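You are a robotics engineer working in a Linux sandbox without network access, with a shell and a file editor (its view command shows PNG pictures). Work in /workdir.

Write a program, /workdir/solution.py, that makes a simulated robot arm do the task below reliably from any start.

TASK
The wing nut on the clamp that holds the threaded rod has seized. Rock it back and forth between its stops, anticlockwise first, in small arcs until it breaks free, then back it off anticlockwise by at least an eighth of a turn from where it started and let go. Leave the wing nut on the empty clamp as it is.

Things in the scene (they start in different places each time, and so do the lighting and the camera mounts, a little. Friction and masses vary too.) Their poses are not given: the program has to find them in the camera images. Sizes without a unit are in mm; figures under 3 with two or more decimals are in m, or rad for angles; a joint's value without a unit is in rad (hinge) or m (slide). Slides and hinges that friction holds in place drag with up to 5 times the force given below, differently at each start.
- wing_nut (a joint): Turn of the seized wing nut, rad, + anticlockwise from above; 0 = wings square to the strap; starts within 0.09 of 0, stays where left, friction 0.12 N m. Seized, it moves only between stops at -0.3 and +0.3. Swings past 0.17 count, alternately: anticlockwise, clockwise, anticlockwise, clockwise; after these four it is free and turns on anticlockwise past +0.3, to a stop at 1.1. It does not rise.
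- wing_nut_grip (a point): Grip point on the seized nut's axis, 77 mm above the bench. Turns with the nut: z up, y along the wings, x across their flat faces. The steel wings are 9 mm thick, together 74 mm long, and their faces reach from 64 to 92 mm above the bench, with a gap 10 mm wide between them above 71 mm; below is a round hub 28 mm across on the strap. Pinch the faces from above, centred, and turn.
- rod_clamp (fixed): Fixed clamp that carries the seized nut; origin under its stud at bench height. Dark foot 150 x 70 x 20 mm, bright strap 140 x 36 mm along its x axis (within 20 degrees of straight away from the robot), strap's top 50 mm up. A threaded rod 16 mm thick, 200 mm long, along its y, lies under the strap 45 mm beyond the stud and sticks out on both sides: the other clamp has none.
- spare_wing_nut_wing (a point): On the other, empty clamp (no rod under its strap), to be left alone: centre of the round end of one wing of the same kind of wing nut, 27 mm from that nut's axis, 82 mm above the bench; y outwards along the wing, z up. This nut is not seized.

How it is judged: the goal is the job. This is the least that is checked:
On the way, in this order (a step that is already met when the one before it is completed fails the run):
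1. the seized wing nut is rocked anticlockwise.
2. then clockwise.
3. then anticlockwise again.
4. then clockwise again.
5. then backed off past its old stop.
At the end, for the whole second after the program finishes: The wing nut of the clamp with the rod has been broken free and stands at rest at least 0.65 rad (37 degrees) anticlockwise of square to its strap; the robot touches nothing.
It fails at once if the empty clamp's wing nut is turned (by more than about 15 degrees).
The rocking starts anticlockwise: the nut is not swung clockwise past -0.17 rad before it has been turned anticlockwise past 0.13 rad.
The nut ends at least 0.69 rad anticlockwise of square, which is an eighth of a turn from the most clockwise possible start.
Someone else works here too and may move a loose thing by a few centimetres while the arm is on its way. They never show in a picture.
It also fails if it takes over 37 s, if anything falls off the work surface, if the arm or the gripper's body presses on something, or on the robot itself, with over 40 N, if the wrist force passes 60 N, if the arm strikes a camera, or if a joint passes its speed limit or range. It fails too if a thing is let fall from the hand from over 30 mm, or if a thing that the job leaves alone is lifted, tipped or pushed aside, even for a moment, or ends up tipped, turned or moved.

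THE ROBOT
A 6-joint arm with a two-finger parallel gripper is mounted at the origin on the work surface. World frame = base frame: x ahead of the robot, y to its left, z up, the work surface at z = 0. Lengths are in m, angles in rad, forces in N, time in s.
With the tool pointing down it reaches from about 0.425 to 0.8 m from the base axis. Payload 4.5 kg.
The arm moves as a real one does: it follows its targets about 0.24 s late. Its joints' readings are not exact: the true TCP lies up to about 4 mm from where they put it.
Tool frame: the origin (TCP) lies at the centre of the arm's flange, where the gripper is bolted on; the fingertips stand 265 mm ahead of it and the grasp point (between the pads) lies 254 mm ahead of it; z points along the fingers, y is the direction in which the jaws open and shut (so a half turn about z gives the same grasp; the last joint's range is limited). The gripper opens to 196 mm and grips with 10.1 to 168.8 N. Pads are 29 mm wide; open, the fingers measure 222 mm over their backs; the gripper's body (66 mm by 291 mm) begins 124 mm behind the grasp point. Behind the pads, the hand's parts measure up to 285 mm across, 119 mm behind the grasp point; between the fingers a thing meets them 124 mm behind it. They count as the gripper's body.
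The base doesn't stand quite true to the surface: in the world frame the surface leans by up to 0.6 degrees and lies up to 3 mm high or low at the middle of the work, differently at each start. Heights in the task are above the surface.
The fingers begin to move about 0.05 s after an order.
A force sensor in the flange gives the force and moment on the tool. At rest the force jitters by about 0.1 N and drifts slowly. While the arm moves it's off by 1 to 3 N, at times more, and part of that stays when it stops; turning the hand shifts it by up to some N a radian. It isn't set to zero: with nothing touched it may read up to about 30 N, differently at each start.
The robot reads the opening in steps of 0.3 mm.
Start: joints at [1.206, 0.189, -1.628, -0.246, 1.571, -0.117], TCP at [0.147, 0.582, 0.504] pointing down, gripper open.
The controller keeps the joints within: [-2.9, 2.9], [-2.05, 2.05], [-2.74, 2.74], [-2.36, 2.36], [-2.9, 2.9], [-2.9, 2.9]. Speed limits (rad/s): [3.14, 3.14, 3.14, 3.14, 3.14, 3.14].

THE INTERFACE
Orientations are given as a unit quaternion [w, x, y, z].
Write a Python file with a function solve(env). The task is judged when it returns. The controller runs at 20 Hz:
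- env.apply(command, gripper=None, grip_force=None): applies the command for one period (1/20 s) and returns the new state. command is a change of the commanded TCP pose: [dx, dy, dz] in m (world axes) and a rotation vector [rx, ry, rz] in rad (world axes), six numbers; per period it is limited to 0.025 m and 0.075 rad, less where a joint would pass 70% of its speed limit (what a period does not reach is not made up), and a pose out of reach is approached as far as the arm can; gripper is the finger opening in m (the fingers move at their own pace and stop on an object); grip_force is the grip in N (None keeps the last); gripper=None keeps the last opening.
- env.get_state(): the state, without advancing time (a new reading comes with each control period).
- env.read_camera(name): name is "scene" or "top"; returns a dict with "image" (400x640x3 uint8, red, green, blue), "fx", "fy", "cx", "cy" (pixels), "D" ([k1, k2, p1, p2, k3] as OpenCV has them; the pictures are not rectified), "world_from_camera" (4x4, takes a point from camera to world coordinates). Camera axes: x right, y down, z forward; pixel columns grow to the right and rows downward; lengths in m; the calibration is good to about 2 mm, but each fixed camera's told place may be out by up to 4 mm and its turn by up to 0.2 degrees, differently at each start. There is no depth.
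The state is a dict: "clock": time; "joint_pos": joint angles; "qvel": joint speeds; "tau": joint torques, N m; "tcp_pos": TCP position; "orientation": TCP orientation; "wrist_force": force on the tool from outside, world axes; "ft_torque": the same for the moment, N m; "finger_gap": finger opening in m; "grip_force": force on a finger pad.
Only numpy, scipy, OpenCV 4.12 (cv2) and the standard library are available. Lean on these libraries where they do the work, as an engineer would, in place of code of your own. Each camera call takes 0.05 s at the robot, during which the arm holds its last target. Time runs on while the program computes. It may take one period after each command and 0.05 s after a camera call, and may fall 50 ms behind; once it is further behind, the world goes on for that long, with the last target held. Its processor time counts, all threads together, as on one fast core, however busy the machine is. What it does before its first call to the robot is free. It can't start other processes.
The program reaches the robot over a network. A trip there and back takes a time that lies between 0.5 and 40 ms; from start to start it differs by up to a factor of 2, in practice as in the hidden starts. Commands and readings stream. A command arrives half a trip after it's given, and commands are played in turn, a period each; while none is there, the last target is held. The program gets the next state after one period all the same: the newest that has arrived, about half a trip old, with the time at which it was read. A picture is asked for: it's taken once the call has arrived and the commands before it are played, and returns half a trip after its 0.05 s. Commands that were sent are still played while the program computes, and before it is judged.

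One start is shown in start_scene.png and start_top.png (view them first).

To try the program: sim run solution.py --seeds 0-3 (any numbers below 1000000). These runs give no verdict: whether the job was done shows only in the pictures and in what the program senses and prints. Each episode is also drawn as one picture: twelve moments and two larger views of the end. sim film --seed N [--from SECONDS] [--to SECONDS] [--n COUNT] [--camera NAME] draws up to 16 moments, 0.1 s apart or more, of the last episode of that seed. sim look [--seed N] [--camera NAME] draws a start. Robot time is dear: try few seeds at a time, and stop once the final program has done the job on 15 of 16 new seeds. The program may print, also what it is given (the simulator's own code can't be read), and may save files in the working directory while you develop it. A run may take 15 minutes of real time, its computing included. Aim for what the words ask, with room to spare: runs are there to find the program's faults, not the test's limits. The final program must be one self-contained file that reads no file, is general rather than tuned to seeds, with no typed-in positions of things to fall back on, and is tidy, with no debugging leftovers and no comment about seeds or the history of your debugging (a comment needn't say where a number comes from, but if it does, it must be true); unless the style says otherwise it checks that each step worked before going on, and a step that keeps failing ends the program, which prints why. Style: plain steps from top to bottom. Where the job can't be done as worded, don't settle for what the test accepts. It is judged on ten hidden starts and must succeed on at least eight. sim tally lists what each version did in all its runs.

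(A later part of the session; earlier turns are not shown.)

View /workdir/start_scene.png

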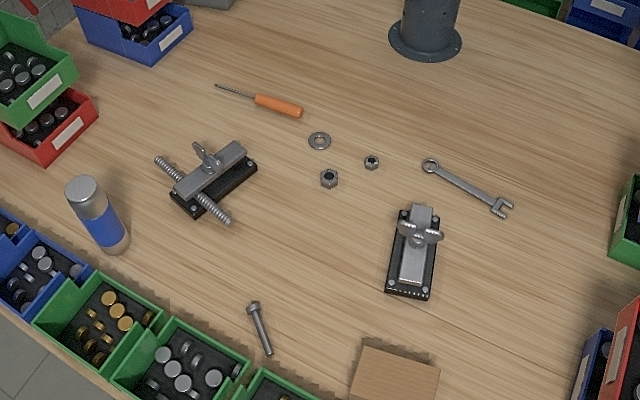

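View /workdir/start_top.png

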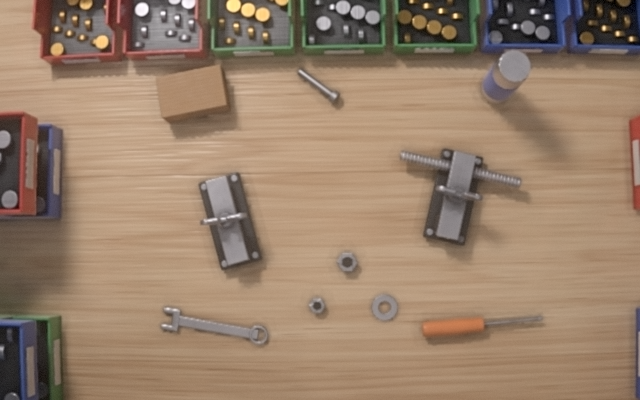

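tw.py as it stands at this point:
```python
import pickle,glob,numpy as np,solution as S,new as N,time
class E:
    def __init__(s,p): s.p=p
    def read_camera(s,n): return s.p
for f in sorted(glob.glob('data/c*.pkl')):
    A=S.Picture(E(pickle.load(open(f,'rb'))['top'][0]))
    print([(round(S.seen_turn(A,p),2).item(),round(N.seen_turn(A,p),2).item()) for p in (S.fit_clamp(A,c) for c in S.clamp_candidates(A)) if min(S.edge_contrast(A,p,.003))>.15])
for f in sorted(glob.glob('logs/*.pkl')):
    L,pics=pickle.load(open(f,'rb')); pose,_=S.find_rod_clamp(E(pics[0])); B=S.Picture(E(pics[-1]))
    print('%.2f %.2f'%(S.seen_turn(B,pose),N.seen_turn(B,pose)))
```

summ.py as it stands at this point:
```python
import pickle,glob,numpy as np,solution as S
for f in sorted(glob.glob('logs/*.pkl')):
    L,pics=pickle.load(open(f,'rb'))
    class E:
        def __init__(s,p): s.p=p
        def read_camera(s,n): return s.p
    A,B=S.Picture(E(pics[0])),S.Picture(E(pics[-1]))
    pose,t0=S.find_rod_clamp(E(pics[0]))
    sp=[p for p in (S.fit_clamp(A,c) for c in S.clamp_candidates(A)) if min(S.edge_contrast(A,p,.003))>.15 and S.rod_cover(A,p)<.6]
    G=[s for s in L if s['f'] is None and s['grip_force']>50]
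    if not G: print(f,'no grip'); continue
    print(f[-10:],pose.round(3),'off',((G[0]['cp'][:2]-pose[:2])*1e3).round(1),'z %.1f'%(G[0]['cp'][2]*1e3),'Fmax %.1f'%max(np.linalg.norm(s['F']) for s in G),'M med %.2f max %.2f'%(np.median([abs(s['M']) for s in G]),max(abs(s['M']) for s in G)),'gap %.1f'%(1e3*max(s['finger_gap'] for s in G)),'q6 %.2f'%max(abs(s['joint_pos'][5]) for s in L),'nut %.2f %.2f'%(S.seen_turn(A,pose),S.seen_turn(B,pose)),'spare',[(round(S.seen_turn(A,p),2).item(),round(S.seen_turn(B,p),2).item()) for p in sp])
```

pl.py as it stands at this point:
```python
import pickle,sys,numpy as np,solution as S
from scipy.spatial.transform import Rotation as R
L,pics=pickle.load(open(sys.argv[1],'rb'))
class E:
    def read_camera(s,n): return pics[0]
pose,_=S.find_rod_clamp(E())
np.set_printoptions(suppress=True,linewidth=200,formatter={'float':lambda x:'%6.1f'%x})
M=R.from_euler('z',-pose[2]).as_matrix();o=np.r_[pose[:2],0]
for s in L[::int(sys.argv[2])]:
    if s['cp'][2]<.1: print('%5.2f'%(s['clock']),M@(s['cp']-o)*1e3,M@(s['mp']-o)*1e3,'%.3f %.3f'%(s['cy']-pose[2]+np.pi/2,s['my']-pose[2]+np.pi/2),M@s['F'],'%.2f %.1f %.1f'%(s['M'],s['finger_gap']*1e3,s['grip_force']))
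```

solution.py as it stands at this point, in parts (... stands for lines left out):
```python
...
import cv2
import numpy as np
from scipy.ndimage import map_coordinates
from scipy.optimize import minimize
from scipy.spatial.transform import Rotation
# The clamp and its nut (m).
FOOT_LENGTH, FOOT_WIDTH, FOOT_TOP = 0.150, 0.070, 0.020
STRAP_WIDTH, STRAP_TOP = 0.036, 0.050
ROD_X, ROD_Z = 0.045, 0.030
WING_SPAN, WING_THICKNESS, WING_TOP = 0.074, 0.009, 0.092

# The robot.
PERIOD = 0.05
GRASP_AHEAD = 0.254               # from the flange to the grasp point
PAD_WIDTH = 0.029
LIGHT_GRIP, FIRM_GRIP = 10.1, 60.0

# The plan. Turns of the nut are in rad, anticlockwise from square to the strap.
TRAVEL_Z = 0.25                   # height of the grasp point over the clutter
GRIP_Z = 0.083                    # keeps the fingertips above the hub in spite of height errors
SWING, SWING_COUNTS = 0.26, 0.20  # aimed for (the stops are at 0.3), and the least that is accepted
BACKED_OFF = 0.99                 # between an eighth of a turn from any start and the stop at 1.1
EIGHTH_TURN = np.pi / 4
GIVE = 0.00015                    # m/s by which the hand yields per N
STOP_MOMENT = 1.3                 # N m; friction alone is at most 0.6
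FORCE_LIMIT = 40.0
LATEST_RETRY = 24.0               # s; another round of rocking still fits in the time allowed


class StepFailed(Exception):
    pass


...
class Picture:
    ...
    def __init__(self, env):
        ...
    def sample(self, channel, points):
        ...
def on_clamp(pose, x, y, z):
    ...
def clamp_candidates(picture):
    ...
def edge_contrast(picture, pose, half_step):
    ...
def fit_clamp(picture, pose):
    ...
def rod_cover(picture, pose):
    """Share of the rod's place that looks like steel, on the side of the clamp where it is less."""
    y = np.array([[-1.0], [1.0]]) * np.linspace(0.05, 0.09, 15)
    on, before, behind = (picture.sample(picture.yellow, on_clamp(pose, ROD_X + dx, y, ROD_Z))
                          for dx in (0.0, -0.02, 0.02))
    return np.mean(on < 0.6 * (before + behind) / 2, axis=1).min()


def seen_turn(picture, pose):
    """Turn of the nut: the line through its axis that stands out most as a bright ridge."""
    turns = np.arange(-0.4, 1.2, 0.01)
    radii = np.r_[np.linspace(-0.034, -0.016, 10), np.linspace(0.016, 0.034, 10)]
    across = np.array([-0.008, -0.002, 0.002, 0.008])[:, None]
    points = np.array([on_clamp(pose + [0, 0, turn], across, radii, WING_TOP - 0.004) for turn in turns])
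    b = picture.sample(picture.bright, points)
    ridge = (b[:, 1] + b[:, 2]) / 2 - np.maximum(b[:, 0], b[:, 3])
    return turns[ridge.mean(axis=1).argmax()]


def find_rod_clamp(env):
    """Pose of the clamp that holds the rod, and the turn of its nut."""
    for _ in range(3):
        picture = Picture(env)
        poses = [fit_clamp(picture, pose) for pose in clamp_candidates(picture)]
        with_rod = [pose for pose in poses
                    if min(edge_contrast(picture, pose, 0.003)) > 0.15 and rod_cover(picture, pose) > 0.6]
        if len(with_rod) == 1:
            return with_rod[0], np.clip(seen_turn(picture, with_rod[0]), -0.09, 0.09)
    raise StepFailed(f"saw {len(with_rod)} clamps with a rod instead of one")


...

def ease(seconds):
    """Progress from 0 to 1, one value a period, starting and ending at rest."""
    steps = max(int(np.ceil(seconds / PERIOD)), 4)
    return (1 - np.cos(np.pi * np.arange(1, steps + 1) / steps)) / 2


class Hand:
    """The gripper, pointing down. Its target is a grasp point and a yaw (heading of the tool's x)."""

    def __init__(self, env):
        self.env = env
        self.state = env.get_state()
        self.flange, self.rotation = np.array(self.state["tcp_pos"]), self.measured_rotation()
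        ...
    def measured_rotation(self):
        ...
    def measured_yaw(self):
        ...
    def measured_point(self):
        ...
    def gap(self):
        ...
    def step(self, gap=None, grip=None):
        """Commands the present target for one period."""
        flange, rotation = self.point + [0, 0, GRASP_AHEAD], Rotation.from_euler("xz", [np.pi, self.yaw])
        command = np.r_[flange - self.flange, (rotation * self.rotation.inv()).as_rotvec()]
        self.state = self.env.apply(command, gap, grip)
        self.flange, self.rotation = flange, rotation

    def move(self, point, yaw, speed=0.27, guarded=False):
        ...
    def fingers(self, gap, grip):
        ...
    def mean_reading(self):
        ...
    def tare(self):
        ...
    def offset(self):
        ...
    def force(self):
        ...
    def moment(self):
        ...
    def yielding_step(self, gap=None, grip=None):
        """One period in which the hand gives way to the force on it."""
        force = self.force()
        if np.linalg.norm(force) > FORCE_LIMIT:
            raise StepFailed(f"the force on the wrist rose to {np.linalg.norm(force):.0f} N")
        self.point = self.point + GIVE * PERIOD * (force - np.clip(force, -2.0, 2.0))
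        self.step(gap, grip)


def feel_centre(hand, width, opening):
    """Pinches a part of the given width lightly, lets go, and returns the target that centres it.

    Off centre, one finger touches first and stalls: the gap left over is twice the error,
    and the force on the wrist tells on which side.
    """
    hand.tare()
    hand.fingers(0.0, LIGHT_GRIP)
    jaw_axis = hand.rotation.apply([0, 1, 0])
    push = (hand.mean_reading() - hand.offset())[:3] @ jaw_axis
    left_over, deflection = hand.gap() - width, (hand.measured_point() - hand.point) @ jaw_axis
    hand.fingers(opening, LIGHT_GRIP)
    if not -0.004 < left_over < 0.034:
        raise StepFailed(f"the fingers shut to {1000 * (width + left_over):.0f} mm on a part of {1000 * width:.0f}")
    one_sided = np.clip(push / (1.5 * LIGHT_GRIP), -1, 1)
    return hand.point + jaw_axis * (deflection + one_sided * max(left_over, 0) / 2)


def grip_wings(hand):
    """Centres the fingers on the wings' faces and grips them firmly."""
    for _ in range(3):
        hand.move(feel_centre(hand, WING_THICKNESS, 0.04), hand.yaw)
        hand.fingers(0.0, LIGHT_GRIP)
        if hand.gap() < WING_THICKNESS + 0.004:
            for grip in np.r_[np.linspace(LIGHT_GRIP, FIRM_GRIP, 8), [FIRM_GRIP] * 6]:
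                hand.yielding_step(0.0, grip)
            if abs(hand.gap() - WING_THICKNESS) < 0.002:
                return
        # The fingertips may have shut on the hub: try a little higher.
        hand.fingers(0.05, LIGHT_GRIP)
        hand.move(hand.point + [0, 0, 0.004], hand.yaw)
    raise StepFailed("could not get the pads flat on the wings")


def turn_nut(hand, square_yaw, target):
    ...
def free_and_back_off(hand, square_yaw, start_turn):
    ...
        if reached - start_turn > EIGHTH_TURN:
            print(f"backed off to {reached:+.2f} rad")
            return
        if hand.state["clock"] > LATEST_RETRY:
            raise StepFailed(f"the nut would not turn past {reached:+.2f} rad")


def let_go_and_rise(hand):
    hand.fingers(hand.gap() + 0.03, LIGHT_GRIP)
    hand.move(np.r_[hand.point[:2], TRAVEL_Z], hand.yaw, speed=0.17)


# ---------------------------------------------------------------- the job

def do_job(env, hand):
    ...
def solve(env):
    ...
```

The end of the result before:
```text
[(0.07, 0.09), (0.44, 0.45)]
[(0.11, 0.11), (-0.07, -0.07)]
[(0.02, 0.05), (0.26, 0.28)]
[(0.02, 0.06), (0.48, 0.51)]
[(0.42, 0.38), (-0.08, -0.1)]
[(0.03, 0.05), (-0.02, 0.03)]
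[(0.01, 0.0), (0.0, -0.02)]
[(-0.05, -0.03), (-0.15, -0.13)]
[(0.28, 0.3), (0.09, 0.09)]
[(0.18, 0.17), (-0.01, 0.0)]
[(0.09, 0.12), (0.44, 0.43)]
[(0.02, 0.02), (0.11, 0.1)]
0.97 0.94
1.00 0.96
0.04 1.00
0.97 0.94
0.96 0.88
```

```bash
cd /workdir; python3 - <<'E'
s=open('solution.py').read()
a=s.index('def seen_turn'); b=s.index('def find_rod_clamp')
s=s[:a]+'''def wing_points(pose, turns, across):
    """Points on both wings' tops for each turn, indexed by turn, offset across, wing and radius."""
    radii = np.array([[-1.0], [1.0]]) * np.linspace(0.016, 0.034, 10)
    return np.array([on_clamp(pose + [0, 0, turn], np.reshape(across, (-1, 1, 1)), radii, WING_TOP - 0.004)
                     for turn in turns])


def seen_turn(picture, pose):
    """Turn of the nut, roughly from the wings' edges and then finely from their bright tops."""
    # Only changes of brightness along the strap count, which hides the strap's own long edges.
    turns = np.arange(-0.3, 1.15, 0.03)
    points = wing_points(pose, turns, np.linspace(-0.005, 0.005, 7))
    nudge = 0.0015 * np.array([np.cos(pose[2]), np.sin(pose[2]), 0])
    change = picture.sample(picture.bright, points + nudge) - picture.sample(picture.bright, points - nudge)
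    rough = turns[np.abs(change.mean(axis=3)).sum(axis=(1, 2)).argmax()]

    turns = rough + np.linspace(-0.12, 0.12, 25)
    b = picture.sample(picture.bright, wing_points(pose, turns, [-0.007, -0.0015, 0.0015, 0.007]))
    ridge = b[:, 1] + b[:, 2] - b[:, 0] - b[:, 3]
    return turns[ridge.mean(axis=(1, 2)).argmax()]


'''+s[b:]
open('new.py','w').write(s)
E
python3 tw.py
```

```text
[(0.07, 0.09), (0.44, 0.45)]
[(0.11, 0.12), (-0.07, -0.08)]
[(0.02, 0.03), (0.26, 0.26)]
[(0.02, 0.03), (0.48, 0.51)]
[(0.42, 0.41), (-0.08, -0.08)]
[(0.03, 0.04), (-0.02, -0.01)]
[(0.01, -0.0), (0.0, -0.01)]
[(-0.05, -0.05), (-0.15, -0.16)]
[(0.28, 0.33), (0.09, 0.1)]
[(0.18, 0.19), (-0.01, -0.01)]
[(0.09, 0.09), (0.44, 0.46)]
[(0.02, 0.02), (0.11, 0.1)]
0.97 0.95
1.00 0.97
0.04 0.97
0.97 0.98
0.96 0.95
```

```bash
cd /workdir; cp new.py solution.py; python3 - <<'E'
s=open('solution.py').read()
s=s.replace('LATEST_RETRY = 24.0 ','LATEST_RETRY = 22.5 ')
s=s.replace('np.clip(force, -2.0, 2.0)','np.clip(force, -FORCE_NOISE, FORCE_NOISE)')
s=s.replace('FORCE_LIMIT = 40.0\n','FORCE_NOISE, FORCE_LIMIT = 3.0, 40.0\n')
s=s.replace('feel_centre(hand, WING_THICKNESS, 0.04)','feel_centre(hand, WING_THICKNESS, opening)')
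s=s.replace('''grips them firmly."""
''','''grips them firmly."""
    opening = 0.06
''')
s=s.replace('hand.fingers(0.05, LIGHT_GRIP)','hand.fingers(opening, LIGHT_GRIP)')
s=s.replace('left_over < 0.034','left_over < 0.04')
s=s.replace('''def let_go_and_rise(hand):
''','''def let_go_and_rise(hand):
    """Opens the fingers and lifts them straight up, clear of the nut."""
''')
open('solution.py','w').write(s)
E
rm logs/*
(cat solution.py wrap.txt; echo "GRIP_Z=0.075") > f1.py
(cat solution.py wrap.txt; cat <<'E'
_t=turn_nut; _n=[0]
def turn_nut(h,s,t):
    _n[0]+=1
    if _n[0]==4: return -0.25   # injected fault: the fourth swing is skipped
    r=_t(h,s,t); print(' turn',t,round(r,3),round(h.state['clock'],1)); return r
E
) > f2.py
sim run f1.py --seeds 0-0;  sim run f2.py --seeds 3-3; python3 summ.py
```

```text
seed 0: ran (13.97 s)
  peaks (forces smoothed over 0.04 s; joint_speed as a share of its limit): {'wrist_N': 51.56, 'joint_speed': 0.43}
  printed:
    rod clamp at [0.568 0.155], heading -0.30 rad, nut at +0.09 rad
    stopped: the force on the wrist rose to 58 N
    /workdir/logs/l220370703881.pkl
seed 0 drawn, picture: /workdir/pics/film_20_0.png
1 run
seed 3: ran (34.3 s, 0.07 s of it while the program computed)
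  peaks (forces smoothed over 0.04 s; joint_speed as a share of its limit): {'wrist_N': 21.13, 'joint_speed': 0.43}
  printed:
    rod clamp at [ 0.509 -0.183], heading +0.05 rad, nut at -0.08 rad
     turn 0.26 0.252 13.9
    rocked to +0.25 rad
     turn -0.26 -0.25 15.4
    rocked to -0.25 rad
     turn 0.26 0.25 16.9
    rocked to +0.25 rad
    rocked to -0.25 rad
     turn 0.99 0.334 17.5
     turn 0.26 0.32 18.6
    rocked to +0.32 rad
     turn -0.26 -0.201 20.5
    rocked to -0.20 rad
     turn 0.26 0.265 21.8
    rocked to +0.26 rad
     turn -0.26 -0.201 23.7
    rocked to -0.20 rad
     turn 0.99 1.046 26.8
    backed off to +1.05 rad
    done: the camera sees the nut at +1.04 rad, 64 degrees anticlockwise of its start
    /workdir/logs/l220405596148.pkl
seed 3 drawn, picture: /workdir/pics/film_21_3.png
1 run
logs/l220370703881.pkl no grip
596148.pkl [ 0.509 -0.183  0.052] off [0.7 3.6] z 83.2 Fmax 21.4 M med 0.59 max 1.76 gap 9.6 q6 1.31 nut -0.08 1.04 spare [(0.12, 0.12)]
```

```bash
cd /workdir; python3 pl.py logs/l220370703881.pkl 1 | awk '$1>8.3'; python3 pl.py logs/l220405596148.pkl 2 | awk '$1>16.5 && $1<21'
```

```text
 8.31 [  -0.0    0.2   75.0] [  -0.2   -0.4   75.0] 0.090 0.095 [  -5.7   -7.8    0.9] 0.03 113.9 0.0
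 8.36 [  -0.0    0.2   75.0] [  -0.2   -0.4   75.1] 0.090 0.093 [  -5.5   -8.1    0.9] 0.03 113.9 0.0
 8.41 [  -0.0    0.2   75.0] [  -0.1   -0.3   75.1] 0.090 0.092 [  -5.8   -8.0    0.8] 0.03 113.9 0.0
 8.46 [  -0.0    0.2   75.0] [  -0.1   -0.3   75.2] 0.090 0.091 [  -5.6   -7.8    0.9] 0.04 113.9 0.0
 8.51 [  -0.0    0.2   75.0] [  -0.0   -0.3   75.2] 0.090 0.091 [   0.0    0.3   -0.2] 0.01 113.9 0.0
 8.56 [  -0.0    0.2   75.0] [  -0.0   -0.3   75.2] 0.090 0.090 [   0.1    0.4   -0.0] 0.01 110.4 0.0
 8.61 [  -0.0    0.2   75.0] [  -0.0   -0.3   75.2] 0.090 0.090 [  -0.0    0.1   -0.2] 0.00 101.8 0.0
 8.66 [  -0.0    0.2   75.0] [   0.0   -0.3   75.3] 0.090 0.090 [  -0.1    0.1   -0.4] 0.01 91.7 0.0
 8.71 [  -0.0    0.2   75.0] [   0.0   -0.3   75.3] 0.090 0.090 [   0.1    0.1   -0.2] -0.01 80.9 0.0
 8.76 [  -0.0    0.2   75.0] [   0.0   -0.2   75.3] 0.090 0.090 [   0.1    0.4   -0.2] 0.00 70.1 0.0
 8.81 [  -0.0    0.2   75.0] [  -0.0   -0.2   75.3] 0.090 0.090 [   0.0    0.1   -0.2] -0.00 59.0 0.0
 8.86 [  -0.0    0.2   75.0] [  -0.0   -0.2   75.3] 0.090 0.090 [   0.0    0.2   -0.4] -0.00 47.9 0.0
 8.91 [  -0.0    0.2   75.0] [  -0.0   -0.1   75.3] 0.090 0.090 [   0.0    0.1   -0.2] -0.00 36.8 0.0
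 8.96 [  -0.0    0.2   75.0] [  -1.0   -0.1   74.7] 0.090 0.090 [ -17.4   -5.0   11.3] 0.06 28.5 10.8
 9.01 [  -0.0    0.2   75.0] [  -1.5   -0.1   74.6] 0.090 0.090 [ -19.0   -8.9   16.1] 0.08 27.7 11.7
 9.06 [  -0.0    0.2   75.0] [  -1.5   -0.1   74.6] 0.090 0.091 [ -19.6   -9.1   15.0] 0.08 27.5 11.7
 9.11 [  -0.0    0.2   75.0] [  -1.5   -0.1   74.6] 0.090 0.091 [ -19.4   -9.3   14.9] 0.08 27.5 11.7
 9.16 [  -0.0    0.2   75.0] [  -1.6   -0.1   74.6] 0.090 0.091 [ -19.3   -9.0   14.9] 0.08 27.5 11.7
 9.21 [  -0.0    0.2   75.0] [  -1.6   -0.0   74.6] 0.090 0.091 [ -19.4   -9.3   14.8] 0.07 27.5 11.7
 9.26 [  -0.0    0.2   75.0] [  -1.5   -0.1   74.6] 0.090 0.091 [ -19.5   -9.2   14.9] 0.08 27.5 11.7
 9.31 [  -0.0    0.2   75.0] [  -1.6   -0.0   74.6] 0.090 0.091 [ -19.3   -9.3   14.9] 0.07 27.5 11.7
 9.36 [  -0.0    0.2   75.0] [  -1.1   -0.1   74.8] 0.090 0.091 [   0.9    0.7   -1.4] 0.00 31.2 0.0
 9.41 [  -0.0    0.2   75.0] [  -0.7    0.1   75.2] 0.090 0.091 [   0.2   -0.3   -0.5] -0.01 39.6 0.0
 9.46 [  -0.0    0.2   75.0] [  -0.6    0.2   75.3] 0.090 0.091 [   0.0   -0.2   -1.0] 0.00 49.9 0.0
 9.51 [  -0.0    0.2   75.0] [  -0.6    0.1   75.3] 0.090 0.091 [   0.0   -0.2   -1.2] -0.01 56.4 0.0
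 9.56 [  -0.0    0.2   75.0] [  -0.6    0.2   75.3] 0.090 0.091 [   0.0   -0.1   -1.0] 0.00 58.7 0.0
 9.61 [  -0.0    0.2   75.0] [  -0.6    0.1   75.3] 0.090 0.091 [   0.1   -0.3   -1.2] -0.02 59.5 0.0
 9.66 [  -0.0    0.2   75.0] [  -0.6    0.2   75.3] 0.090 0.091 [   0.0   -0.5   -1.2] 0.00 59.7 0.0
 9.71 [  -0.0    0.2   75.0] [  -0.6    0.2   75.3] 0.090 0.091 [   0.0   -0.2   -1.2] -0.01 60.0 0.0
 9.76 [  -0.0    0.2   75.0] [  -0.6    0.1   75.3] 0.090 0.091 [  -0.0   -0.5   -1.1] -0.01 60.0 0.0
 9.81 [  -1.6    0.1   75.0] [  -0.6    0.1   75.3] 0.090 0.090 [  -0.0   -0.5   -1.1] -0.01 60.0 0.0
 9.86 [  -5.4   -0.3   75.0] [  -0.6    0.2   75.3] 0.090 0.091 [  -0.3   -0.4   -1.3] 0.01 60.0 0.0
 9.91 [  -9.2   -0.6   75.0] [  -0.6    0.1   75.4] 0.090 0.090 [   0.8   -0.5   -0.9] -0.01 60.0 0.0
 9.96 [ -10.7   -0.8   75.0] [  -1.3    0.0   75.5] 0.090 0.090 [   0.9   -0.8   -0.7] -0.01 60.0 0.0
10.01 [ -10.7   -0.8   75.0] [  -2.9   -0.2   75.5] 0.090 0.090 [   0.0   -0.4   -1.4] -0.01 60.0 0.0
10.06 [ -10.7   -0.8   75.0] [  -4.8   -0.4   75.5] 0.090 0.090 [   0.2    1.0   -0.8] 0.01 60.0 0.0
10.11 [ -10.7   -0.8   75.0] [  -6.5   -0.5   75.4] 0.090 0.090 [  -0.1    0.7   -0.3] -0.01 60.0 0.0
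10.16 [ -10.7   -0.8   75.0] [  -7.7   -0.7   75.4] 0.090 0.090 [   0.4    1.1   -0.7] 0.00 60.0 0.0
10.21 [ -10.7   -0.8   75.0] [  -8.7   -0.7   75.5] 0.090 0.090 [   0.3    0.4   -1.1] 0.00 60.0 0.0
10.26 [ -10.7   -0.8   75.0] [  -9.3   -0.8   75.5] 0.090 0.090 [   0.4    0.1   -1.0] -0.01 60.0 0.0
10.31 [ -10.7   -0.8   75.0] [  -9.7   -0.8   75.5] 0.090 0.090 [   0.9   -0.1   -0.9] 0.00 60.0 0.0
10.36 [ -10.7   -0.8   75.0] [ -10.1   -0.9   75.5] 0.090 0.090 [   0.9   -0.1   -0.6] -0.01 60.0 0.0
10.41 [ -10.7   -0.8   75.0] [ -10.3   -0.9   75.5] 0.090 0.090 [   0.5    0.3   -0.8] -0.01 56.4 0.0
10.46 [ -10.7   -0.8   75.0] [ -10.4   -1.0   75.5] 0.090 0.090 [   0.8    0.4   -0.8] 0.00 47.9 0.0
10.51 [ -10.7   -0.8   75.0] [ -10.5   -1.0   75.5] 0.090 0.090 [   0.7    0.6   -0.8] 0.01 37.8 0.0
10.56 [ -10.7   -0.8   75.0] [  -9.6   -1.1   76.2] 0.090 0.090 [  17.4    4.7   -4.7] 0.06 30.0 8.3
10.61 [ -10.7   -0.8   75.0] [  -7.3   -1.0   78.1] 0.090 0.090 [  19.8    1.5    8.5] 0.01 19.4 7.2
10.66 [ -10.7   -0.8   75.0] [  -6.6   -0.8   78.9] 0.090 0.089 [  21.1    5.0   -4.2] -0.12 12.3 11.5
10.71 [ -10.7   -0.8   75.0] [  -6.6   -0.8   78.9] 0.090 0.089 [  19.2    4.9   -4.3] -0.11 12.3 11.8
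10.76 [ -10.7   -0.8   75.0] [  -6.6   -0.8   78.9] 0.090 0.089 [  20.6    4.6   -4.5] -0.11 12.3 11.8
10.81 [ -10.6   -0.7   75.0] [  -6.6   -0.8   78.9] 0.090 0.089 [  20.0    4.8   -4.2] -0.11 12.3 11.8
10.86 [ -10.5   -0.7   75.0] [  -6.3   -0.9   79.0] 0.090 0.089 [  32.3   10.7  -18.1] -0.19 11.3 18.5
10.91 [ -10.3   -0.6   74.9] [  -5.9   -0.9   79.2] 0.090 0.088 [  46.5   16.5  -31.2] -0.23 10.1 25.1
10.96 [ -10.3   -0.6   74.9] [  -6.3   -0.8   79.0] 0.090 0.088 [  21.8    4.4   -2.6] -0.14 11.6 10.7
11.01 [ -10.3   -0.6   74.9] [  -7.3   -0.7   78.4] 0.090 0.089 [ -14.9   -7.0   22.5] -0.09 15.4 12.2
11.06 [ -10.3   -0.6   74.9] [  -8.1   -0.7   78.3] 0.090 0.089 [ -18.4  -11.6   30.7] -0.15 17.1 14.8
11.11 [ -10.3   -0.6   74.9] [  -8.3   -0.7   78.3] 0.090 0.089 [ -19.7  -11.2   31.3] -0.15 17.6 16.0
11.16 [ -10.3   -0.6   74.9] [  -8.4   -0.7   78.3] 0.090 0.089 [ -19.7  -11.4   31.2] -0.15 17.6 16.0
11.21 [ -10.3   -0.6   74.9] [  -8.4   -0.7   78.3] 0.090 0.089 [ -19.5  -11.4   31.1] -0.15 17.6 16.0
11.26 [ -10.3   -0.6   75.8] [  -8.4   -0.8   78.3] 0.090 0.089 [ -19.5  -11.6   31.1] -0.16 17.6 16.0
11.31 [ -10.3   -0.6   78.8] [  -8.4   -0.8   78.3] 0.090 0.089 [ -19.6  -11.2   31.0] -0.15 17.6 16.0
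11.36 [ -10.3   -0.6   83.5] [  -8.6   -0.8   78.3] 0.090 0.089 [ -19.4   -9.5   28.8] -0.13 18.1 14.8
11.41 [ -10.3   -0.6   90.1] [  -9.4   -0.9   78.4] 0.090 0.089 [ -18.9   -8.4   23.3] -0.11 19.9 12.3
11.46 [ -10.3   -0.6   98.2] [ -10.6   -0.9   78.9] 0.090 0.089 [   0.1    1.3   -2.8] 0.00 28.0 0.0
16.58 [   1.8    3.3   83.4] [   1.1    3.1   84.3] 0.258 0.170 [   5.6   -1.0   -5.1] -0.58 8.8 60.0
16.68 [   1.8    3.3   83.4] [   1.2    3.0   84.2] 0.260 0.208 [   2.8   -0.2   -1.2] -0.56 8.8 60.0
16.78 [   1.8    3.3   83.4] [   1.3    3.0   84.2] 0.260 0.233 [  -1.1    1.2    2.9] -0.58 8.8 60.0
16.88 [   1.8    3.3   83.4] [   1.3    3.0   84.2] 0.260 0.246 [  -4.0    3.5    6.1] -0.61 8.8 60.0
16.98 [   1.8    3.3   83.5] [   1.4    3.0   84.2] 0.262 0.253 [  -4.8    3.9    7.2] -0.62 8.8 60.0
17.08 [   1.8    3.3   83.5] [   1.4    3.0   84.2] 0.277 0.256 [  -4.5    4.0    7.3] -0.63 8.8 60.0
17.18 [   1.7    3.3   83.6] [   1.4    3.0   84.2] 0.306 0.262 [  -3.9    4.2    7.0] -0.61 8.8 60.0
17.28 [   1.7    3.3   83.7] [   1.4    3.0   84.2] 0.348 0.276 [  -3.4    3.4    6.3] -0.62 8.8 60.0
17.38 [   1.7    3.3   83.7] [   1.4    3.0   84.2] 0.402 0.300 [  -3.8    3.7    6.2] -0.63 8.8 60.0
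17.48 [   1.7    3.3   83.8] [   1.4    3.2   84.1] 0.464 0.334 [ -12.3   11.5   12.9] -1.54 8.8 60.0
17.58 [   1.5    3.5   83.9] [   1.4    3.3   84.1] 0.325 0.378 [ -10.1   10.0   10.9] -1.66 9.3 60.0
17.68 [   1.4    3.6   84.0] [   1.3    3.3   84.1] 0.304 0.388 [  -9.8    9.8   11.4] -1.76 9.6 61.9
17.78 [   1.3    3.7   84.2] [   1.3    3.3   84.0] 0.279 0.382 [  -9.4    9.7   11.5] -1.67 9.3 61.4
17.88 [   1.2    3.8   84.3] [   1.3    3.3   84.1] 0.262 0.365 [  -7.6    7.9    8.4] -1.41 9.1 60.0
17.98 [   1.2    3.8   84.4] [   1.3    3.4   84.2] 0.260 0.347 [  -5.2    5.5    4.7] -0.75 8.8 60.0
18.08 [   1.1    3.8   84.4] [   1.3    3.3   84.2] 0.260 0.335 [   0.6   -0.3   -2.9] -0.14 8.8 60.0
18.18 [   1.1    3.8   84.3] [   1.3    3.3   84.3] 0.260 0.327 [   7.3   -5.4  -11.4] 0.17 8.8 60.0
18.28 [   1.2    3.8   84.2] [   1.3    3.3   84.3] 0.260 0.323 [   9.2   -6.8  -13.1] 0.31 8.8 60.0
18.38 [   1.3    3.7   84.1] [   1.3    3.3   84.3] 0.260 0.321 [  10.0   -7.5  -13.3] 0.37 8.8 60.0
18.48 [   1.4    3.7   83.9] [   1.3    3.3   84.3] 0.260 0.320 [  10.2   -7.5  -13.8] 0.41 8.8 60.0
18.58 [   1.5    3.6   83.7] [   1.3    3.3   84.3] 0.260 0.320 [  10.3   -7.9  -13.9] 0.42 8.8 60.0
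18.68 [   1.7    3.5   83.6] [   1.3    3.3   84.3] 0.258 0.320 [  10.3   -7.7  -13.8] 0.43 8.8 60.0
18.78 [   1.8    3.5   83.4] [   1.3    3.3   84.3] 0.240 0.319 [   9.4   -7.3  -13.7] 0.43 8.8 60.0
18.88 [   1.9    3.4   83.3] [   1.3    3.2   84.2] 0.206 0.314 [   5.5   -5.3   -8.1] 0.55 8.8 60.0
18.98 [   1.9    3.4   83.2] [   1.3    3.2   84.2] 0.158 0.299 [   1.1   -3.4   -3.0] 0.61 8.8 60.0
19.08 [   1.9    3.4   83.2] [   1.4    3.1   84.2] 0.099 0.270 [  -3.2   -1.0    2.0] 0.61 8.8 60.0
19.18 [   1.9    3.4   83.2] [   1.4    3.1   84.2] 0.034 0.230 [  -5.3   -0.9    4.0] 0.61 8.8 60.0
19.28 [   1.8    3.4   83.2] [   1.3    3.1   84.1] -0.034 0.178 [  -6.7    0.2    5.9] 0.61 8.8 60.0
19.38 [   1.8    3.4   83.3] [   1.3    3.1   84.1] -0.099 0.120 [  -8.2    0.7    6.5] 0.61 8.8 60.0
19.48 [   1.7    3.4   83.4] [   1.3    3.1   84.1] -0.158 0.057 [ -10.0    2.0    6.8] 0.59 8.8 60.0
19.58 [   1.6    3.4   83.4] [   1.3    3.1   84.1] -0.206 -0.006 [ -11.1    3.1    9.5] 0.61 8.8 60.0
19.68 [   1.4    3.4   83.5] [   1.2    3.1   84.1] -0.240 -0.064 [ -11.7    4.3   11.9] 0.60 8.8 60.0
19.78 [   1.3    3.4   83.7] [   1.2    3.1   84.1] -0.258 -0.114 [ -12.6    3.1   13.4] 0.59 8.8 60.0
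19.88 [   1.1    3.4   83.8] [   1.2    3.1   84.1] -0.260 -0.152 [ -11.6    4.2   12.9] 0.58 8.8 60.0
19.98 [   1.0    3.5   84.0] [   1.1    3.2   84.1] -0.260 -0.176 [  -8.9    2.8    8.9] 0.55 8.8 60.0
20.08 [   0.9    3.5   84.0] [   1.0    3.2   84.1] -0.260 -0.189 [  -5.6    0.9    3.8] 0.53 8.8 60.0
20.18 [   0.9    3.5   84.0] [   1.0    3.3   84.2] -0.260 -0.195 [  -1.8   -2.7   -1.4] 0.58 8.8 60.0
20.28 [   0.9    3.5   84.0] [   0.9    3.3   84.2] -0.260 -0.199 [   4.8   -5.7  -10.7] 0.58 8.8 60.0
20.38 [   0.9    3.4   83.9] [   0.9    3.3   84.2] -0.260 -0.200 [   4.5   -4.4  -10.0] 0.59 8.8 60.0
20.48 [   1.0    3.4   83.8] [   0.9    3.3   84.2] -0.260 -0.201 [   4.5   -4.4   -9.9] 0.58 8.8 60.0
20.58 [   1.0    3.4   83.7] [   0.9    3.3   84.2] -0.258 -0.201 [   4.9   -4.4   -9.6] 0.58 8.8 60.0
20.68 [   1.0    3.4   83.6] [   0.9    3.3   84.2] -0.240 -0.201 [   5.0   -4.4   -9.6] 0.59 8.8 60.0
20.78 [   1.0    3.4   83.5] [   0.9    3.3   84.2] -0.206 -0.198 [   5.1   -4.6   -9.8] 0.15 8.8 60.0
20.88 [   1.1    3.3   83.4] [   0.9    3.2   84.2] -0.158 -0.185 [   6.4   -4.0  -10.1] -0.58 8.8 60.0
20.98 [   1.1    3.3   83.3] [   0.9    3.2   84.2] -0.099 -0.157 [   6.6   -4.1  -11.0] -0.58 8.8 60.0
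```

```bash
cd /workdir; python3 - <<'E'
s=open('solution.py').read()
old=s[s.index('        """Commands the present target for one period."""'):s.index('    def move(')]
s=s.replace(old,'''        """Commands one period's way towards the target, within what the controller passes on."""
        shift = limited(self.point + [0, 0, GRASP_AHEAD] - self.flange, MAX_SHIFT)
        wanted = Rotation.from_euler("xz", [np.pi, self.yaw])
        turn = limited((wanted * self.rotation.inv()).as_rotvec(), MAX_TURN)
        self.state = self.env.apply(np.r_[shift, turn], gap, grip)
        self.flange, self.rotation = self.flange + shift, Rotation.from_rotvec(turn) * self.rotation

''')
s=s.replace('''class Hand:''','''def limited(vector, length):
    return vector * length / max(np.linalg.norm(vector), length)


class Hand:''')
s=s.replace('PERIOD = 0.05\n','PERIOD = 0.05\nMAX_SHIFT, MAX_TURN = 0.024, 0.074  # per period\n')
s=s.replace('GRIP_Z = 0.083','GRIP_Z = 0.085')
s=s.replace('''        if hand.gap() < WING_THICKNESS + 0.004:
''','''        both_touch = np.linalg.norm(hand.force()[:2]) < 1.5 * LIGHT_GRIP
        if both_touch and hand.gap() < WING_THICKNESS + 0.004:
''')
s=s.replace('''        hand.fingers(opening, LIGHT_GRIP)
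        hand.move(hand.point + [0, 0, 0.004], hand.yaw)''','''        hand.fingers(opening, FIRM_GRIP)
        hand.move(hand.point + [0, 0, 0.003], hand.yaw)''')
s=s.replace('hand.fingers(hand.gap() + 0.03, LIGHT_GRIP)','hand.fingers(hand.gap() + 0.03, FIRM_GRIP)')
open('solution.py','w').write(s)
E
rm logs/*
(cat solution.py wrap.txt; echo "GRIP_Z=0.075") > f1.py
(cat solution.py wrap.txt; echo "GRIP_Z=0.097") > f3.py
(cat solution.py wrap.txt; sed -n '/^_t=turn_nut/,$p' f2.py) > f4.py
sim run f1.py --seeds 0-0; sim run f3.py --seeds 0-0; sim run f4.py --seeds 3-3; python3 summ.py
```

```text
seed 0: stopped at 10.97 s: the force at the wrist passed 60 N (10.97 s, 0.05 s of it while the program computed)
  peaks (forces smoothed over 0.04 s; joint_speed as a share of its limit): {'wrist_N': 67.34, 'joint_speed': 0.43}
  printed:
    rod clamp at [0.568 0.155], heading -0.30 rad, nut at +0.09 rad
    /workdir/logs/l220448481342.pkl
seed 0 drawn, picture: /workdir/pics/film_22_0.png
1 run
seed 0: ran (24.67 s)
  peaks (forces smoothed over 0.04 s; joint_speed as a share of its limit): {'wrist_N': 27.99, 'joint_speed': 0.43}
  printed:
    rod clamp at [0.568 0.155], heading -0.30 rad, nut at +0.09 rad
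    rocked to +0.25 rad
    rocked to -0.25 rad
    rocked to +0.25 rad
    rocked to -0.25 rad
    backed off to +0.98 rad
    done: the camera sees the nut at +0.95 rad, 49 degrees anticlockwise of its start
    /workdir/logs/l220474277482.pkl
seed 0 drawn, picture: /workdir/pics/film_23_0.png
1 run
seed 3: ran (30.9 s, 0.07 s of it while the program computed)
  peaks (forces smoothed over 0.04 s; joint_speed as a share of its limit): {'wrist_N': 22.59, 'joint_speed': 0.43}
  printed:
    rod clamp at [ 0.509 -0.183], heading +0.05 rad, nut at -0.08 rad
     turn 0.26 0.252 13.9
    rocked to +0.25 rad
     turn -0.26 -0.25 15.4
    rocked to -0.25 rad
     turn 0.26 0.25 16.9
    rocked to +0.25 rad
    rocked to -0.25 rad
     turn 0.99 0.334 17.5
     turn 0.26 0.268 18.2
    rocked to +0.27 rad
     turn -0.26 -0.252 19.8
    rocked to -0.25 rad
     turn 0.26 0.252 21.3
    rocked to +0.25 rad
     turn -0.26 -0.251 22.8
    rocked to -0.25 rad
     turn 0.99 0.98 25.5
    backed off to +0.98 rad
    done: the camera sees the nut at +0.98 rad, 61 degrees anticlockwise of its start
    /workdir/logs/l220506542535.pkl
seed 3 drawn, picture: /workdir/pics/film_24_3.png
1 run
logs/l220448481342.pkl no grip
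277482.pkl [ 0.568  0.155 -0.297] off [-4.3  1.2] z 97.0 Fmax 12.4 M med 0.52 max 0.54 gap 8.6 q6 2.28 nut 0.09 0.95 spare [(0.45, 0.45)]
542535.pkl [ 0.509 -0.183  0.052] off [0.7 3.6] z 85.2 Fmax 22.8 M med 0.59 max 1.73 gap 9.3 q6 1.31 nut -0.08 0.98 spare [(0.12, 0.18)]
```

```bash
cd /workdir; python3 pl.py logs/l220448481342.pkl 1 | awk '$1>10.3'
```

```text
10.31 [ -10.8   -0.8   75.0] [  -9.3   -0.8   75.5] 0.090 0.090 [   0.9   -0.4   -0.8] -0.00 60.0 0.0
10.36 [ -10.8   -0.8   75.0] [  -9.8   -0.8   75.5] 0.090 0.090 [   0.8   -0.4   -0.4] -0.01 60.0 0.0
10.41 [ -10.8   -0.8   75.0] [ -10.1   -0.9   75.5] 0.090 0.090 [   0.5    0.1   -0.6] -0.01 60.0 0.0
10.46 [ -10.8   -0.8   75.0] [ -10.3   -0.9   75.5] 0.090 0.090 [   0.7    0.3   -0.8] -0.00 56.4 0.0
10.51 [ -10.8   -0.8   75.0] [ -10.4   -0.9   75.5] 0.090 0.090 [   0.6    0.5   -0.7] 0.01 47.9 0.0
10.56 [ -10.8   -0.8   75.0] [ -10.5   -0.9   75.5] 0.090 0.090 [   0.4    0.4   -0.6] -0.00 37.8 0.0
10.61 [ -10.8   -0.8   75.0] [  -9.6   -1.1   76.2] 0.090 0.090 [  17.9    4.1   -4.9] 0.06 30.0 8.4
10.66 [ -10.8   -0.8   75.0] [  -7.3   -1.0   78.1] 0.090 0.090 [  20.4    1.0    8.7] -0.01 19.4 7.2
10.71 [ -10.8   -0.8   75.0] [  -6.6   -0.8   78.9] 0.090 0.089 [  20.4    5.2   -4.2] -0.12 12.3 11.6
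10.76 [ -10.8   -0.8   75.0] [  -6.6   -0.8   78.9] 0.090 0.089 [  18.8    4.8   -4.2] -0.12 12.3 11.8
10.81 [ -10.8   -0.8   75.0] [  -6.6   -0.8   78.9] 0.090 0.089 [  20.3    4.9   -4.4] -0.11 12.3 11.8
10.86 [ -10.8   -0.8   75.0] [  -5.5   -0.8   79.3] 0.090 0.088 [  52.4   19.5  -39.1] -0.24 8.8 60.8
10.91 [ -10.8   -0.8   75.0] [  -6.3   -0.8   78.8] 0.090 0.088 [   4.2    1.3    6.2] -0.02 12.6 3.3
10.96 [ -10.8   -0.8   75.0] [  -9.0   -0.6   77.7] 0.090 0.089 [ -49.7  -20.2   57.6] -0.26 20.7 28.7
```

```bash
cd /workdir; python3 - <<'E'
s=open('solution.py').read()
s=s.replace('fingers(opening, FIRM_GRIP)','fingers(opening, LIGHT_GRIP)').replace('0.03, FIRM_GRIP)','0.03, LIGHT_GRIP)')
s=s.replace('[0, 0, 0.003]','[0, 0, 0.005]').replace('GRIP_Z = 0.085','GRIP_Z = 0.086')
open('solution.py','w').write(s)
E
rm logs/*
(cat solution.py wrap.txt; echo "GRIP_Z=0.075") > f1.py
sim run f1.py --seeds 0-0; python3 summ.py
```

```text
seed 0: ran (27.92 s, 0.05 s of it while the program computed)
  peaks (forces smoothed over 0.04 s; joint_speed as a share of its limit): {'wrist_N': 38.54, 'joint_speed': 0.43}
  printed:
    rod clamp at [0.568 0.155], heading -0.30 rad, nut at +0.09 rad
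    rocked to +0.25 rad
    rocked to -0.25 rad
    rocked to +0.25 rad
    rocked to -0.25 rad
    backed off to +0.98 rad
    done: the camera sees the nut at +0.95 rad, 49 degrees anticlockwise of its start
    /workdir/logs/l220629620728.pkl
seed 0 drawn, picture: /workdir/pics/film_25_0.png
1 run
620728.pkl [ 0.568  0.155 -0.297] off [-4.9  1.2] z 80.0 Fmax 19.5 M med 0.51 max 0.54 gap 8.8 q6 2.27 nut 0.09 0.95 spare [(0.45, 0.45)]
```

```bash
cd /workdir; sed -n '1,36p;165,400p' solution.py; sim run solution.py --seeds 100-107 | grep -v 'rocked to [+-]0.2[456]'
```

```text
"""Frees the seized wing nut on the clamp that holds the threaded rod, and backs it off.

The top camera finds the clamp, two light pinches find the nut's axis by touch, and the hand
then turns about that axis while giving way to any force on the wrist.
"""
import cv2
import numpy as np
from scipy.ndimage import map_coordinates
from scipy.optimize import minimize
from scipy.spatial.transform import Rotation

# The clamp and its nut (m).
FOOT_LENGTH, FOOT_WIDTH, FOOT_TOP = 0.150, 0.070, 0.020
STRAP_WIDTH, STRAP_TOP = 0.036, 0.050
ROD_X, ROD_Z = 0.045, 0.030
WING_SPAN, WING_THICKNESS, WING_TOP = 0.074, 0.009, 0.092

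# The robot.
PERIOD = 0.05
MAX_SHIFT, MAX_TURN = 0.024, 0.074  # per period
GRASP_AHEAD = 0.254               # from the flange to the grasp point
PAD_WIDTH = 0.029
LIGHT_GRIP, FIRM_GRIP = 10.1, 60.0

# The plan. Turns of the nut are in rad, anticlockwise from square to the strap.
TRAVEL_Z = 0.25                   # height of the grasp point over the clutter
GRIP_Z = 0.086                    # keeps the fingertips above the hub in spite of height errors
SWING, SWING_COUNTS = 0.26, 0.20  # aimed for (the stops are at 0.3), and the least that is accepted
BACKED_OFF = 0.99                 # between an eighth of a turn from any start and the stop at 1.1
EIGHTH_TURN = np.pi / 4
GIVE = 0.00015                    # m/s by which the hand yields per N
STOP_MOMENT = 1.3                 # N m; friction alone is at most 0.6
FORCE_NOISE, FORCE_LIMIT = 3.0, 40.0
LATEST_RETRY = 22.5               # s; another round of rocking still fits in the time allowed


    return vector * length / max(np.linalg.norm(vector), length)


class Hand:
    """The gripper, pointing down. Its target is a grasp point and a yaw (heading of the tool's x)."""

    def __init__(self, env):
        self.env = env
        self.state = env.get_state()
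        self.flange, self.rotation = np.array(self.state["tcp_pos"]), self.measured_rotation()
        self.point, self.yaw = self.flange - [0, 0, GRASP_AHEAD], self.measured_yaw()
        self.tares = []

    def measured_rotation(self):
        return Rotation.from_quat(self.state["orientation"], scalar_first=True)

    def measured_yaw(self):
        x_axis = self.measured_rotation().apply([1, 0, 0])
        return np.arctan2(x_axis[1], x_axis[0])

    def measured_point(self):
        return self.state["tcp_pos"] + self.measured_rotation().apply([0, 0, GRASP_AHEAD])

    def gap(self):
        return self.state["finger_gap"]

    def step(self, gap=None, grip=None):
        """Commands one period's way towards the target, within what the controller passes on."""
        shift = limited(self.point + [0, 0, GRASP_AHEAD] - self.flange, MAX_SHIFT)
        wanted = Rotation.from_euler("xz", [np.pi, self.yaw])
        turn = limited((wanted * self.rotation.inv()).as_rotvec(), MAX_TURN)
        self.state = self.env.apply(np.r_[shift, turn], gap, grip)
        self.flange, self.rotation = self.flange + shift, Rotation.from_rotvec(turn) * self.rotation

    def move(self, point, yaw, speed=0.27, guarded=False):
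        """Moves on an arc about the base, at the given mean speed, and checks that it arrived."""
        start, end = (np.array([np.hypot(*p[:2]), np.arctan2(p[1], p[0]), p[2], w])
                      for p, w in ((self.point, self.yaw), (point, yaw)))
        change = end - start
        length = np.linalg.norm(change[:3] * [1, max(start[0], end[0]), 1])
        for share in ease(max(length / speed, abs(change[3]) / 0.9)):
            radius, bearing, z, self.yaw = start + share * change
            self.point = np.array([radius * np.cos(bearing), radius * np.sin(bearing), z])
            self.step()
            if guarded and np.linalg.norm(self.force()) > 15:
                raise StepFailed("the hand met something on its way to the nut")
        for _ in range(30):
            self.step()
            if np.linalg.norm(self.measured_point() - point) < 0.0015 and abs(self.measured_yaw() - yaw) < 0.006:
                return
        if np.linalg.norm(self.measured_point() - point) > 0.004:
            raise StepFailed(f"the hand did not get to {np.round(point, 3)}")

    def fingers(self, gap, grip):
        """Opens or shuts the fingers and waits until they have come to rest."""
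        gaps = []
        while len(gaps) < 40 and (len(gaps) < 5 or np.ptp(gaps[-3:]) > 0.0004):
            self.step(gap, grip)
            gaps.append(self.gap())

    def mean_reading(self):
        """Wrist force and moment about the vertical, averaged over a few periods."""
        readings = []
        for _ in range(3):
            self.step()
            readings.append(np.r_[self.state["wrist_force"], self.state["ft_torque"][2]])
        return np.mean(readings, axis=0)

    def tare(self):
        """Notes the sensor's reading with nothing touched, in place of older ones at a like yaw."""
        self.tares = [tare for tare in self.tares if abs(tare[0] - self.yaw) > 0.5]
        self.tares.append((self.yaw, self.mean_reading()))

    def offset(self):
        """The sensor's offset at the present yaw: part of the horizontal force turns with the hand."""
        (yaw_a, a), (yaw_b, b) = self.tares[0], self.tares[-1]
        if len(self.tares) == 1:
            return b
        turning = complex(*(a - b)[:2]) / (np.exp(1j * yaw_a) - np.exp(1j * yaw_b))
        shift = turning * (np.exp(1j * self.measured_yaw()) - np.exp(1j * yaw_b))
        return b + [shift.real, shift.imag, 0, 0]

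    def force(self):
        return self.state["wrist_force"] - self.offset()[:3]

    def moment(self):
        return self.state["ft_torque"][2] - self.offset()[3]

    def yielding_step(self, gap=None, grip=None):
        """One period in which the hand gives way to the force on it."""
        force = self.force()
        if np.linalg.norm(force) > FORCE_LIMIT:
            raise StepFailed(f"the force on the wrist rose to {np.linalg.norm(force):.0f} N")
        self.point = self.point + GIVE * PERIOD * (force - np.clip(force, -FORCE_NOISE, FORCE_NOISE))
        self.step(gap, grip)


def feel_centre(hand, width, opening):
    """Pinches a part of the given width lightly, lets go, and returns the target that centres it.

    Off centre, one finger touches first and stalls: the gap left over is twice the error,
    and the force on the wrist tells on which side.
    """
    hand.tare()
    hand.fingers(0.0, LIGHT_GRIP)
    jaw_axis = hand.rotation.apply([0, 1, 0])
    push = (hand.mean_reading() - hand.offset())[:3] @ jaw_axis
    left_over, deflection = hand.gap() - width, (hand.measured_point() - hand.point) @ jaw_axis
    hand.fingers(opening, LIGHT_GRIP)
    if not -0.004 < left_over < 0.04:
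        raise StepFailed(f"the fingers shut to {1000 * (width + left_over):.0f} mm on a part of {1000 * width:.0f}")
    one_sided = np.clip(push / (1.5 * LIGHT_GRIP), -1, 1)
    return hand.point + jaw_axis * (deflection + one_sided * max(left_over, 0) / 2)


def grip_wings(hand):
    """Centres the fingers on the wings' faces and grips them firmly."""
    opening = 0.06
    for _ in range(3):
        hand.move(feel_centre(hand, WING_THICKNESS, opening), hand.yaw)
        hand.fingers(0.0, LIGHT_GRIP)
        both_touch = np.linalg.norm(hand.force()[:2]) < 1.5 * LIGHT_GRIP
        if both_touch and hand.gap() < WING_THICKNESS + 0.004:
            for grip in np.r_[np.linspace(LIGHT_GRIP, FIRM_GRIP, 8), [FIRM_GRIP] * 6]:
                hand.yielding_step(0.0, grip)
            if abs(hand.gap() - WING_THICKNESS) < 0.002:
                return
        # The fingertips may have shut on the hub: try a little higher.
        hand.fingers(opening, LIGHT_GRIP)
        hand.move(hand.point + [0, 0, 0.005], hand.yaw)
    raise StepFailed("could not get the pads flat on the wings")


def turn_nut(hand, square_yaw, target):
    """Turns the gripped nut to target, or until it meets a stop, and returns the turn it reached."""
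    start, end = hand.yaw, square_yaw + target
    direction = np.sign(end - start)
    for share in np.r_[ease(0.3 + abs(end - start) / 0.6), np.ones(14)]:
        hand.yaw = start + share * (end - start)
        hand.yielding_step()
        if -direction * hand.moment() > STOP_MOMENT:
            hand.yaw = hand.measured_yaw()
            break
        if share == 1 and abs(hand.measured_yaw() - end) < 0.01:
            break
    if hand.gap() < WING_THICKNESS / 2:
        raise StepFailed("the wings slipped out of the fingers")
    # Wings that lag behind the hand prise the pads apart.
    lag = max(hand.gap() - WING_THICKNESS, 0) / PAD_WIDTH
    return hand.measured_yaw() - square_yaw - direction * lag


def free_and_back_off(hand, square_yaw, start_turn):
    """Rocks the nut four times and backs it off; rocks it again if the old stop is still there."""
    while True:
        for direction in (1, -1, 1, -1):
            reached = turn_nut(hand, square_yaw, direction * SWING)
            if direction * reached < SWING_COUNTS:
                reached = turn_nut(hand, square_yaw, direction * (SWING + 0.04))
            if direction * reached < SWING_COUNTS:
                raise StepFailed(f"a swing to {direction * SWING:+.2f} rad got only to {reached:+.2f}")
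            print(f"rocked to {reached:+.2f} rad")
        reached = turn_nut(hand, square_yaw, BACKED_OFF)
        if reached - start_turn > EIGHTH_TURN:
            print(f"backed off to {reached:+.2f} rad")
            return
        if hand.state["clock"] > LATEST_RETRY:
            raise StepFailed(f"the nut would not turn past {reached:+.2f} rad")


def let_go_and_rise(hand):
    """Opens the fingers and lifts them straight up, clear of the nut."""
    hand.fingers(hand.gap() + 0.03, LIGHT_GRIP)
    hand.move(np.r_[hand.point[:2], TRAVEL_Z], hand.yaw, speed=0.17)


# ---------------------------------------------------------------- the job

def do_job(env, hand):
    # 1. Find the clamp with the rod.
    clamp, start_turn = find_rod_clamp(env)
    print(f"rod clamp at {np.round(clamp[:2], 3)}, heading {clamp[2]:+.2f} rad, nut at {start_turn:+.2f} rad")
    ends_yaw = clamp[2] + start_turn      # jaws along the wings
    square_yaw = clamp[2] - np.pi / 2     # jaws along the strap, the way round that the last joint allows

    # 2. Come down over the nut with a finger beyond each wing.
    wide = WING_SPAN + 0.04
    hand.step(wide, LIGHT_GRIP)
    hand.move(np.r_[clamp[:2], TRAVEL_Z], ends_yaw)
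    hand.tare()
    hand.move(np.r_[clamp[:2], GRIP_Z], ends_yaw, speed=0.12, guarded=True)

    # 3. Centre along the wings by touch, then swing the open fingers round to their faces.
    hand.move(feel_centre(hand, WING_SPAN, wide), square_yaw + start_turn)

    # 4. Centre across the wings and grip.
    grip_wings(hand)

    # 5. Rock the nut free and back it off.
    free_and_back_off(hand, square_yaw, start_turn)

    # 6. Let go, swing the arm out of the camera's way and look at the result.
    let_go_and_rise(hand)
    hand.move(Rotation.from_euler("z", 0.8).apply(hand.point), hand.yaw + 0.8)
    end_turn = seen_turn(Picture(env), clamp)
    if end_turn - start_turn < EIGHTH_TURN:
        raise StepFailed(f"after letting go the camera sees the nut at only {end_turn:+.2f} rad")
    print(f"done: the camera sees the nut at {end_turn:+.2f} rad, {np.degrees(end_turn - start_turn):.0f} degrees "
          "anticlockwise of its start")


def solve(env):
    hand = Hand(env)
    try:
        do_job(env, hand)
    except StepFailed as failure:
        print(f"stopped: {failure}")
        if hand.point[2] < TRAVEL_Z - 0.01:
            let_go_and_rise(hand)
seed 100: ran (24.89 s, 0.07 s of it while the program computed)
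  peaks (forces smoothed over 0.04 s; joint_speed as a share of its limit): {'wrist_N': 24.88, 'joint_speed': 0.44}
  printed:
    rod clamp at [0.582 0.178], heading -0.28 rad, nut at -0.03 rad
    backed off to +0.98 rad
    done: the camera sees the nut at +0.96 rad, 57 degrees anticlockwise of its start
seed 101: ran (25.56 s, 0.08 s of it while the program computed)
  peaks (forces smoothed over 0.04 s; joint_speed as a share of its limit): {'wrist_N': 15.71, 'joint_speed': 0.43}
  printed:
    rod clamp at [ 0.53  -0.136], heading +0.06 rad, nut at -0.03 rad
    backed off to +0.91 rad
    done: the camera sees the nut at +0.89 rad, 53 degrees anticlockwise of its start
seed 102: ran (25.12 s, 0.13 s of it while the program computed)
  peaks (forces smoothed over 0.04 s; joint_speed as a share of its limit): {'wrist_N': 25.24, 'joint_speed': 0.43}
  printed:
    rod clamp at [0.518 0.185], heading -0.12 rad, nut at -0.01 rad
    backed off to +0.98 rad
    done: the camera sees the nut at +0.96 rad, 56 degrees anticlockwise of its start
seed 103: ran (26.46 s, 0.09 s of it while the program computed)
  peaks (forces smoothed over 0.04 s; joint_speed as a share of its limit): {'wrist_N': 22.86, 'joint_speed': 0.43}
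  printed:
    rod clamp at [ 0.585 -0.202], heading +0.22 rad, nut at -0.01 rad
    backed off to +0.98 rad
    done: the camera sees the nut at +0.96 rad, 56 degrees anticlockwise of its start
seed 104: ran (25.11 s, 0.08 s of it while the program computed)
  peaks (forces smoothed over 0.04 s; joint_speed as a share of its limit): {'wrist_N': 25.14, 'joint_speed': 0.43}
  printed:
    rod clamp at [0.58  0.192], heading -0.23 rad, nut at +0.07 rad
    backed off to +0.98 rad
    done: the camera sees the nut at +0.97 rad, 52 degrees anticlockwise of its start
seed 105: ran (25.13 s, 0.07 s of it while the program computed)
  peaks (forces smoothed over 0.04 s; joint_speed as a share of its limit): {'wrist_N': 26.13, 'joint_speed': 0.43}
  printed:
    rod clamp at [0.567 0.225], heading +0.00 rad, nut at -0.03 rad
    backed off to +0.98 rad
    done: the camera sees the nut at +0.96 rad, 57 degrees anticlockwise of its start
seed 106: ran (26.72 s, 0.1 s of it while the program computed)
  peaks (forces smoothed over 0.04 s; joint_speed as a share of its limit): {'wrist_N': 20.21, 'joint_speed': 0.43}
  printed:
    rod clamp at [ 0.596 -0.209], heading -0.02 rad, nut at -0.05 rad
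    backed off to +0.98 rad
    done: the camera sees the nut at +0.95 rad, 57 degrees anticlockwise of its start
seed 107: ran (25.17 s, 0.1 s of it while the program computed)
  peaks (forces smoothed over 0.04 s; joint_speed as a share of its limit): {'wrist_N': 25.18, 'joint_speed': 0.44}
  printed:
    rod clamp at [0.563 0.168], heading +0.13 rad, nut at +0.06 rad
    backed off to +0.98 rad
    done: the camera sees the nut at +0.95 rad, 51 degrees anticlockwise of its start
seed 100 drawn, picture: /workdir/pics/film_33_100.png
seed 101 drawn, picture: /workdir/pics/film_33_101.png
seed 102 drawn, picture: /workdir/pics/film_33_102.png
seed 103 drawn, picture: /workdir/pics/film_33_103.png
seed 104 drawn, picture: /workdir/pics/film_33_104.png
seed 105 drawn, picture: /workdir/pics/film_33_105.png
seed 106 drawn, picture: /workdir/pics/film_33_106.png
seed 107 drawn, picture: /workdir/pics/film_33_107.png
8 run
```

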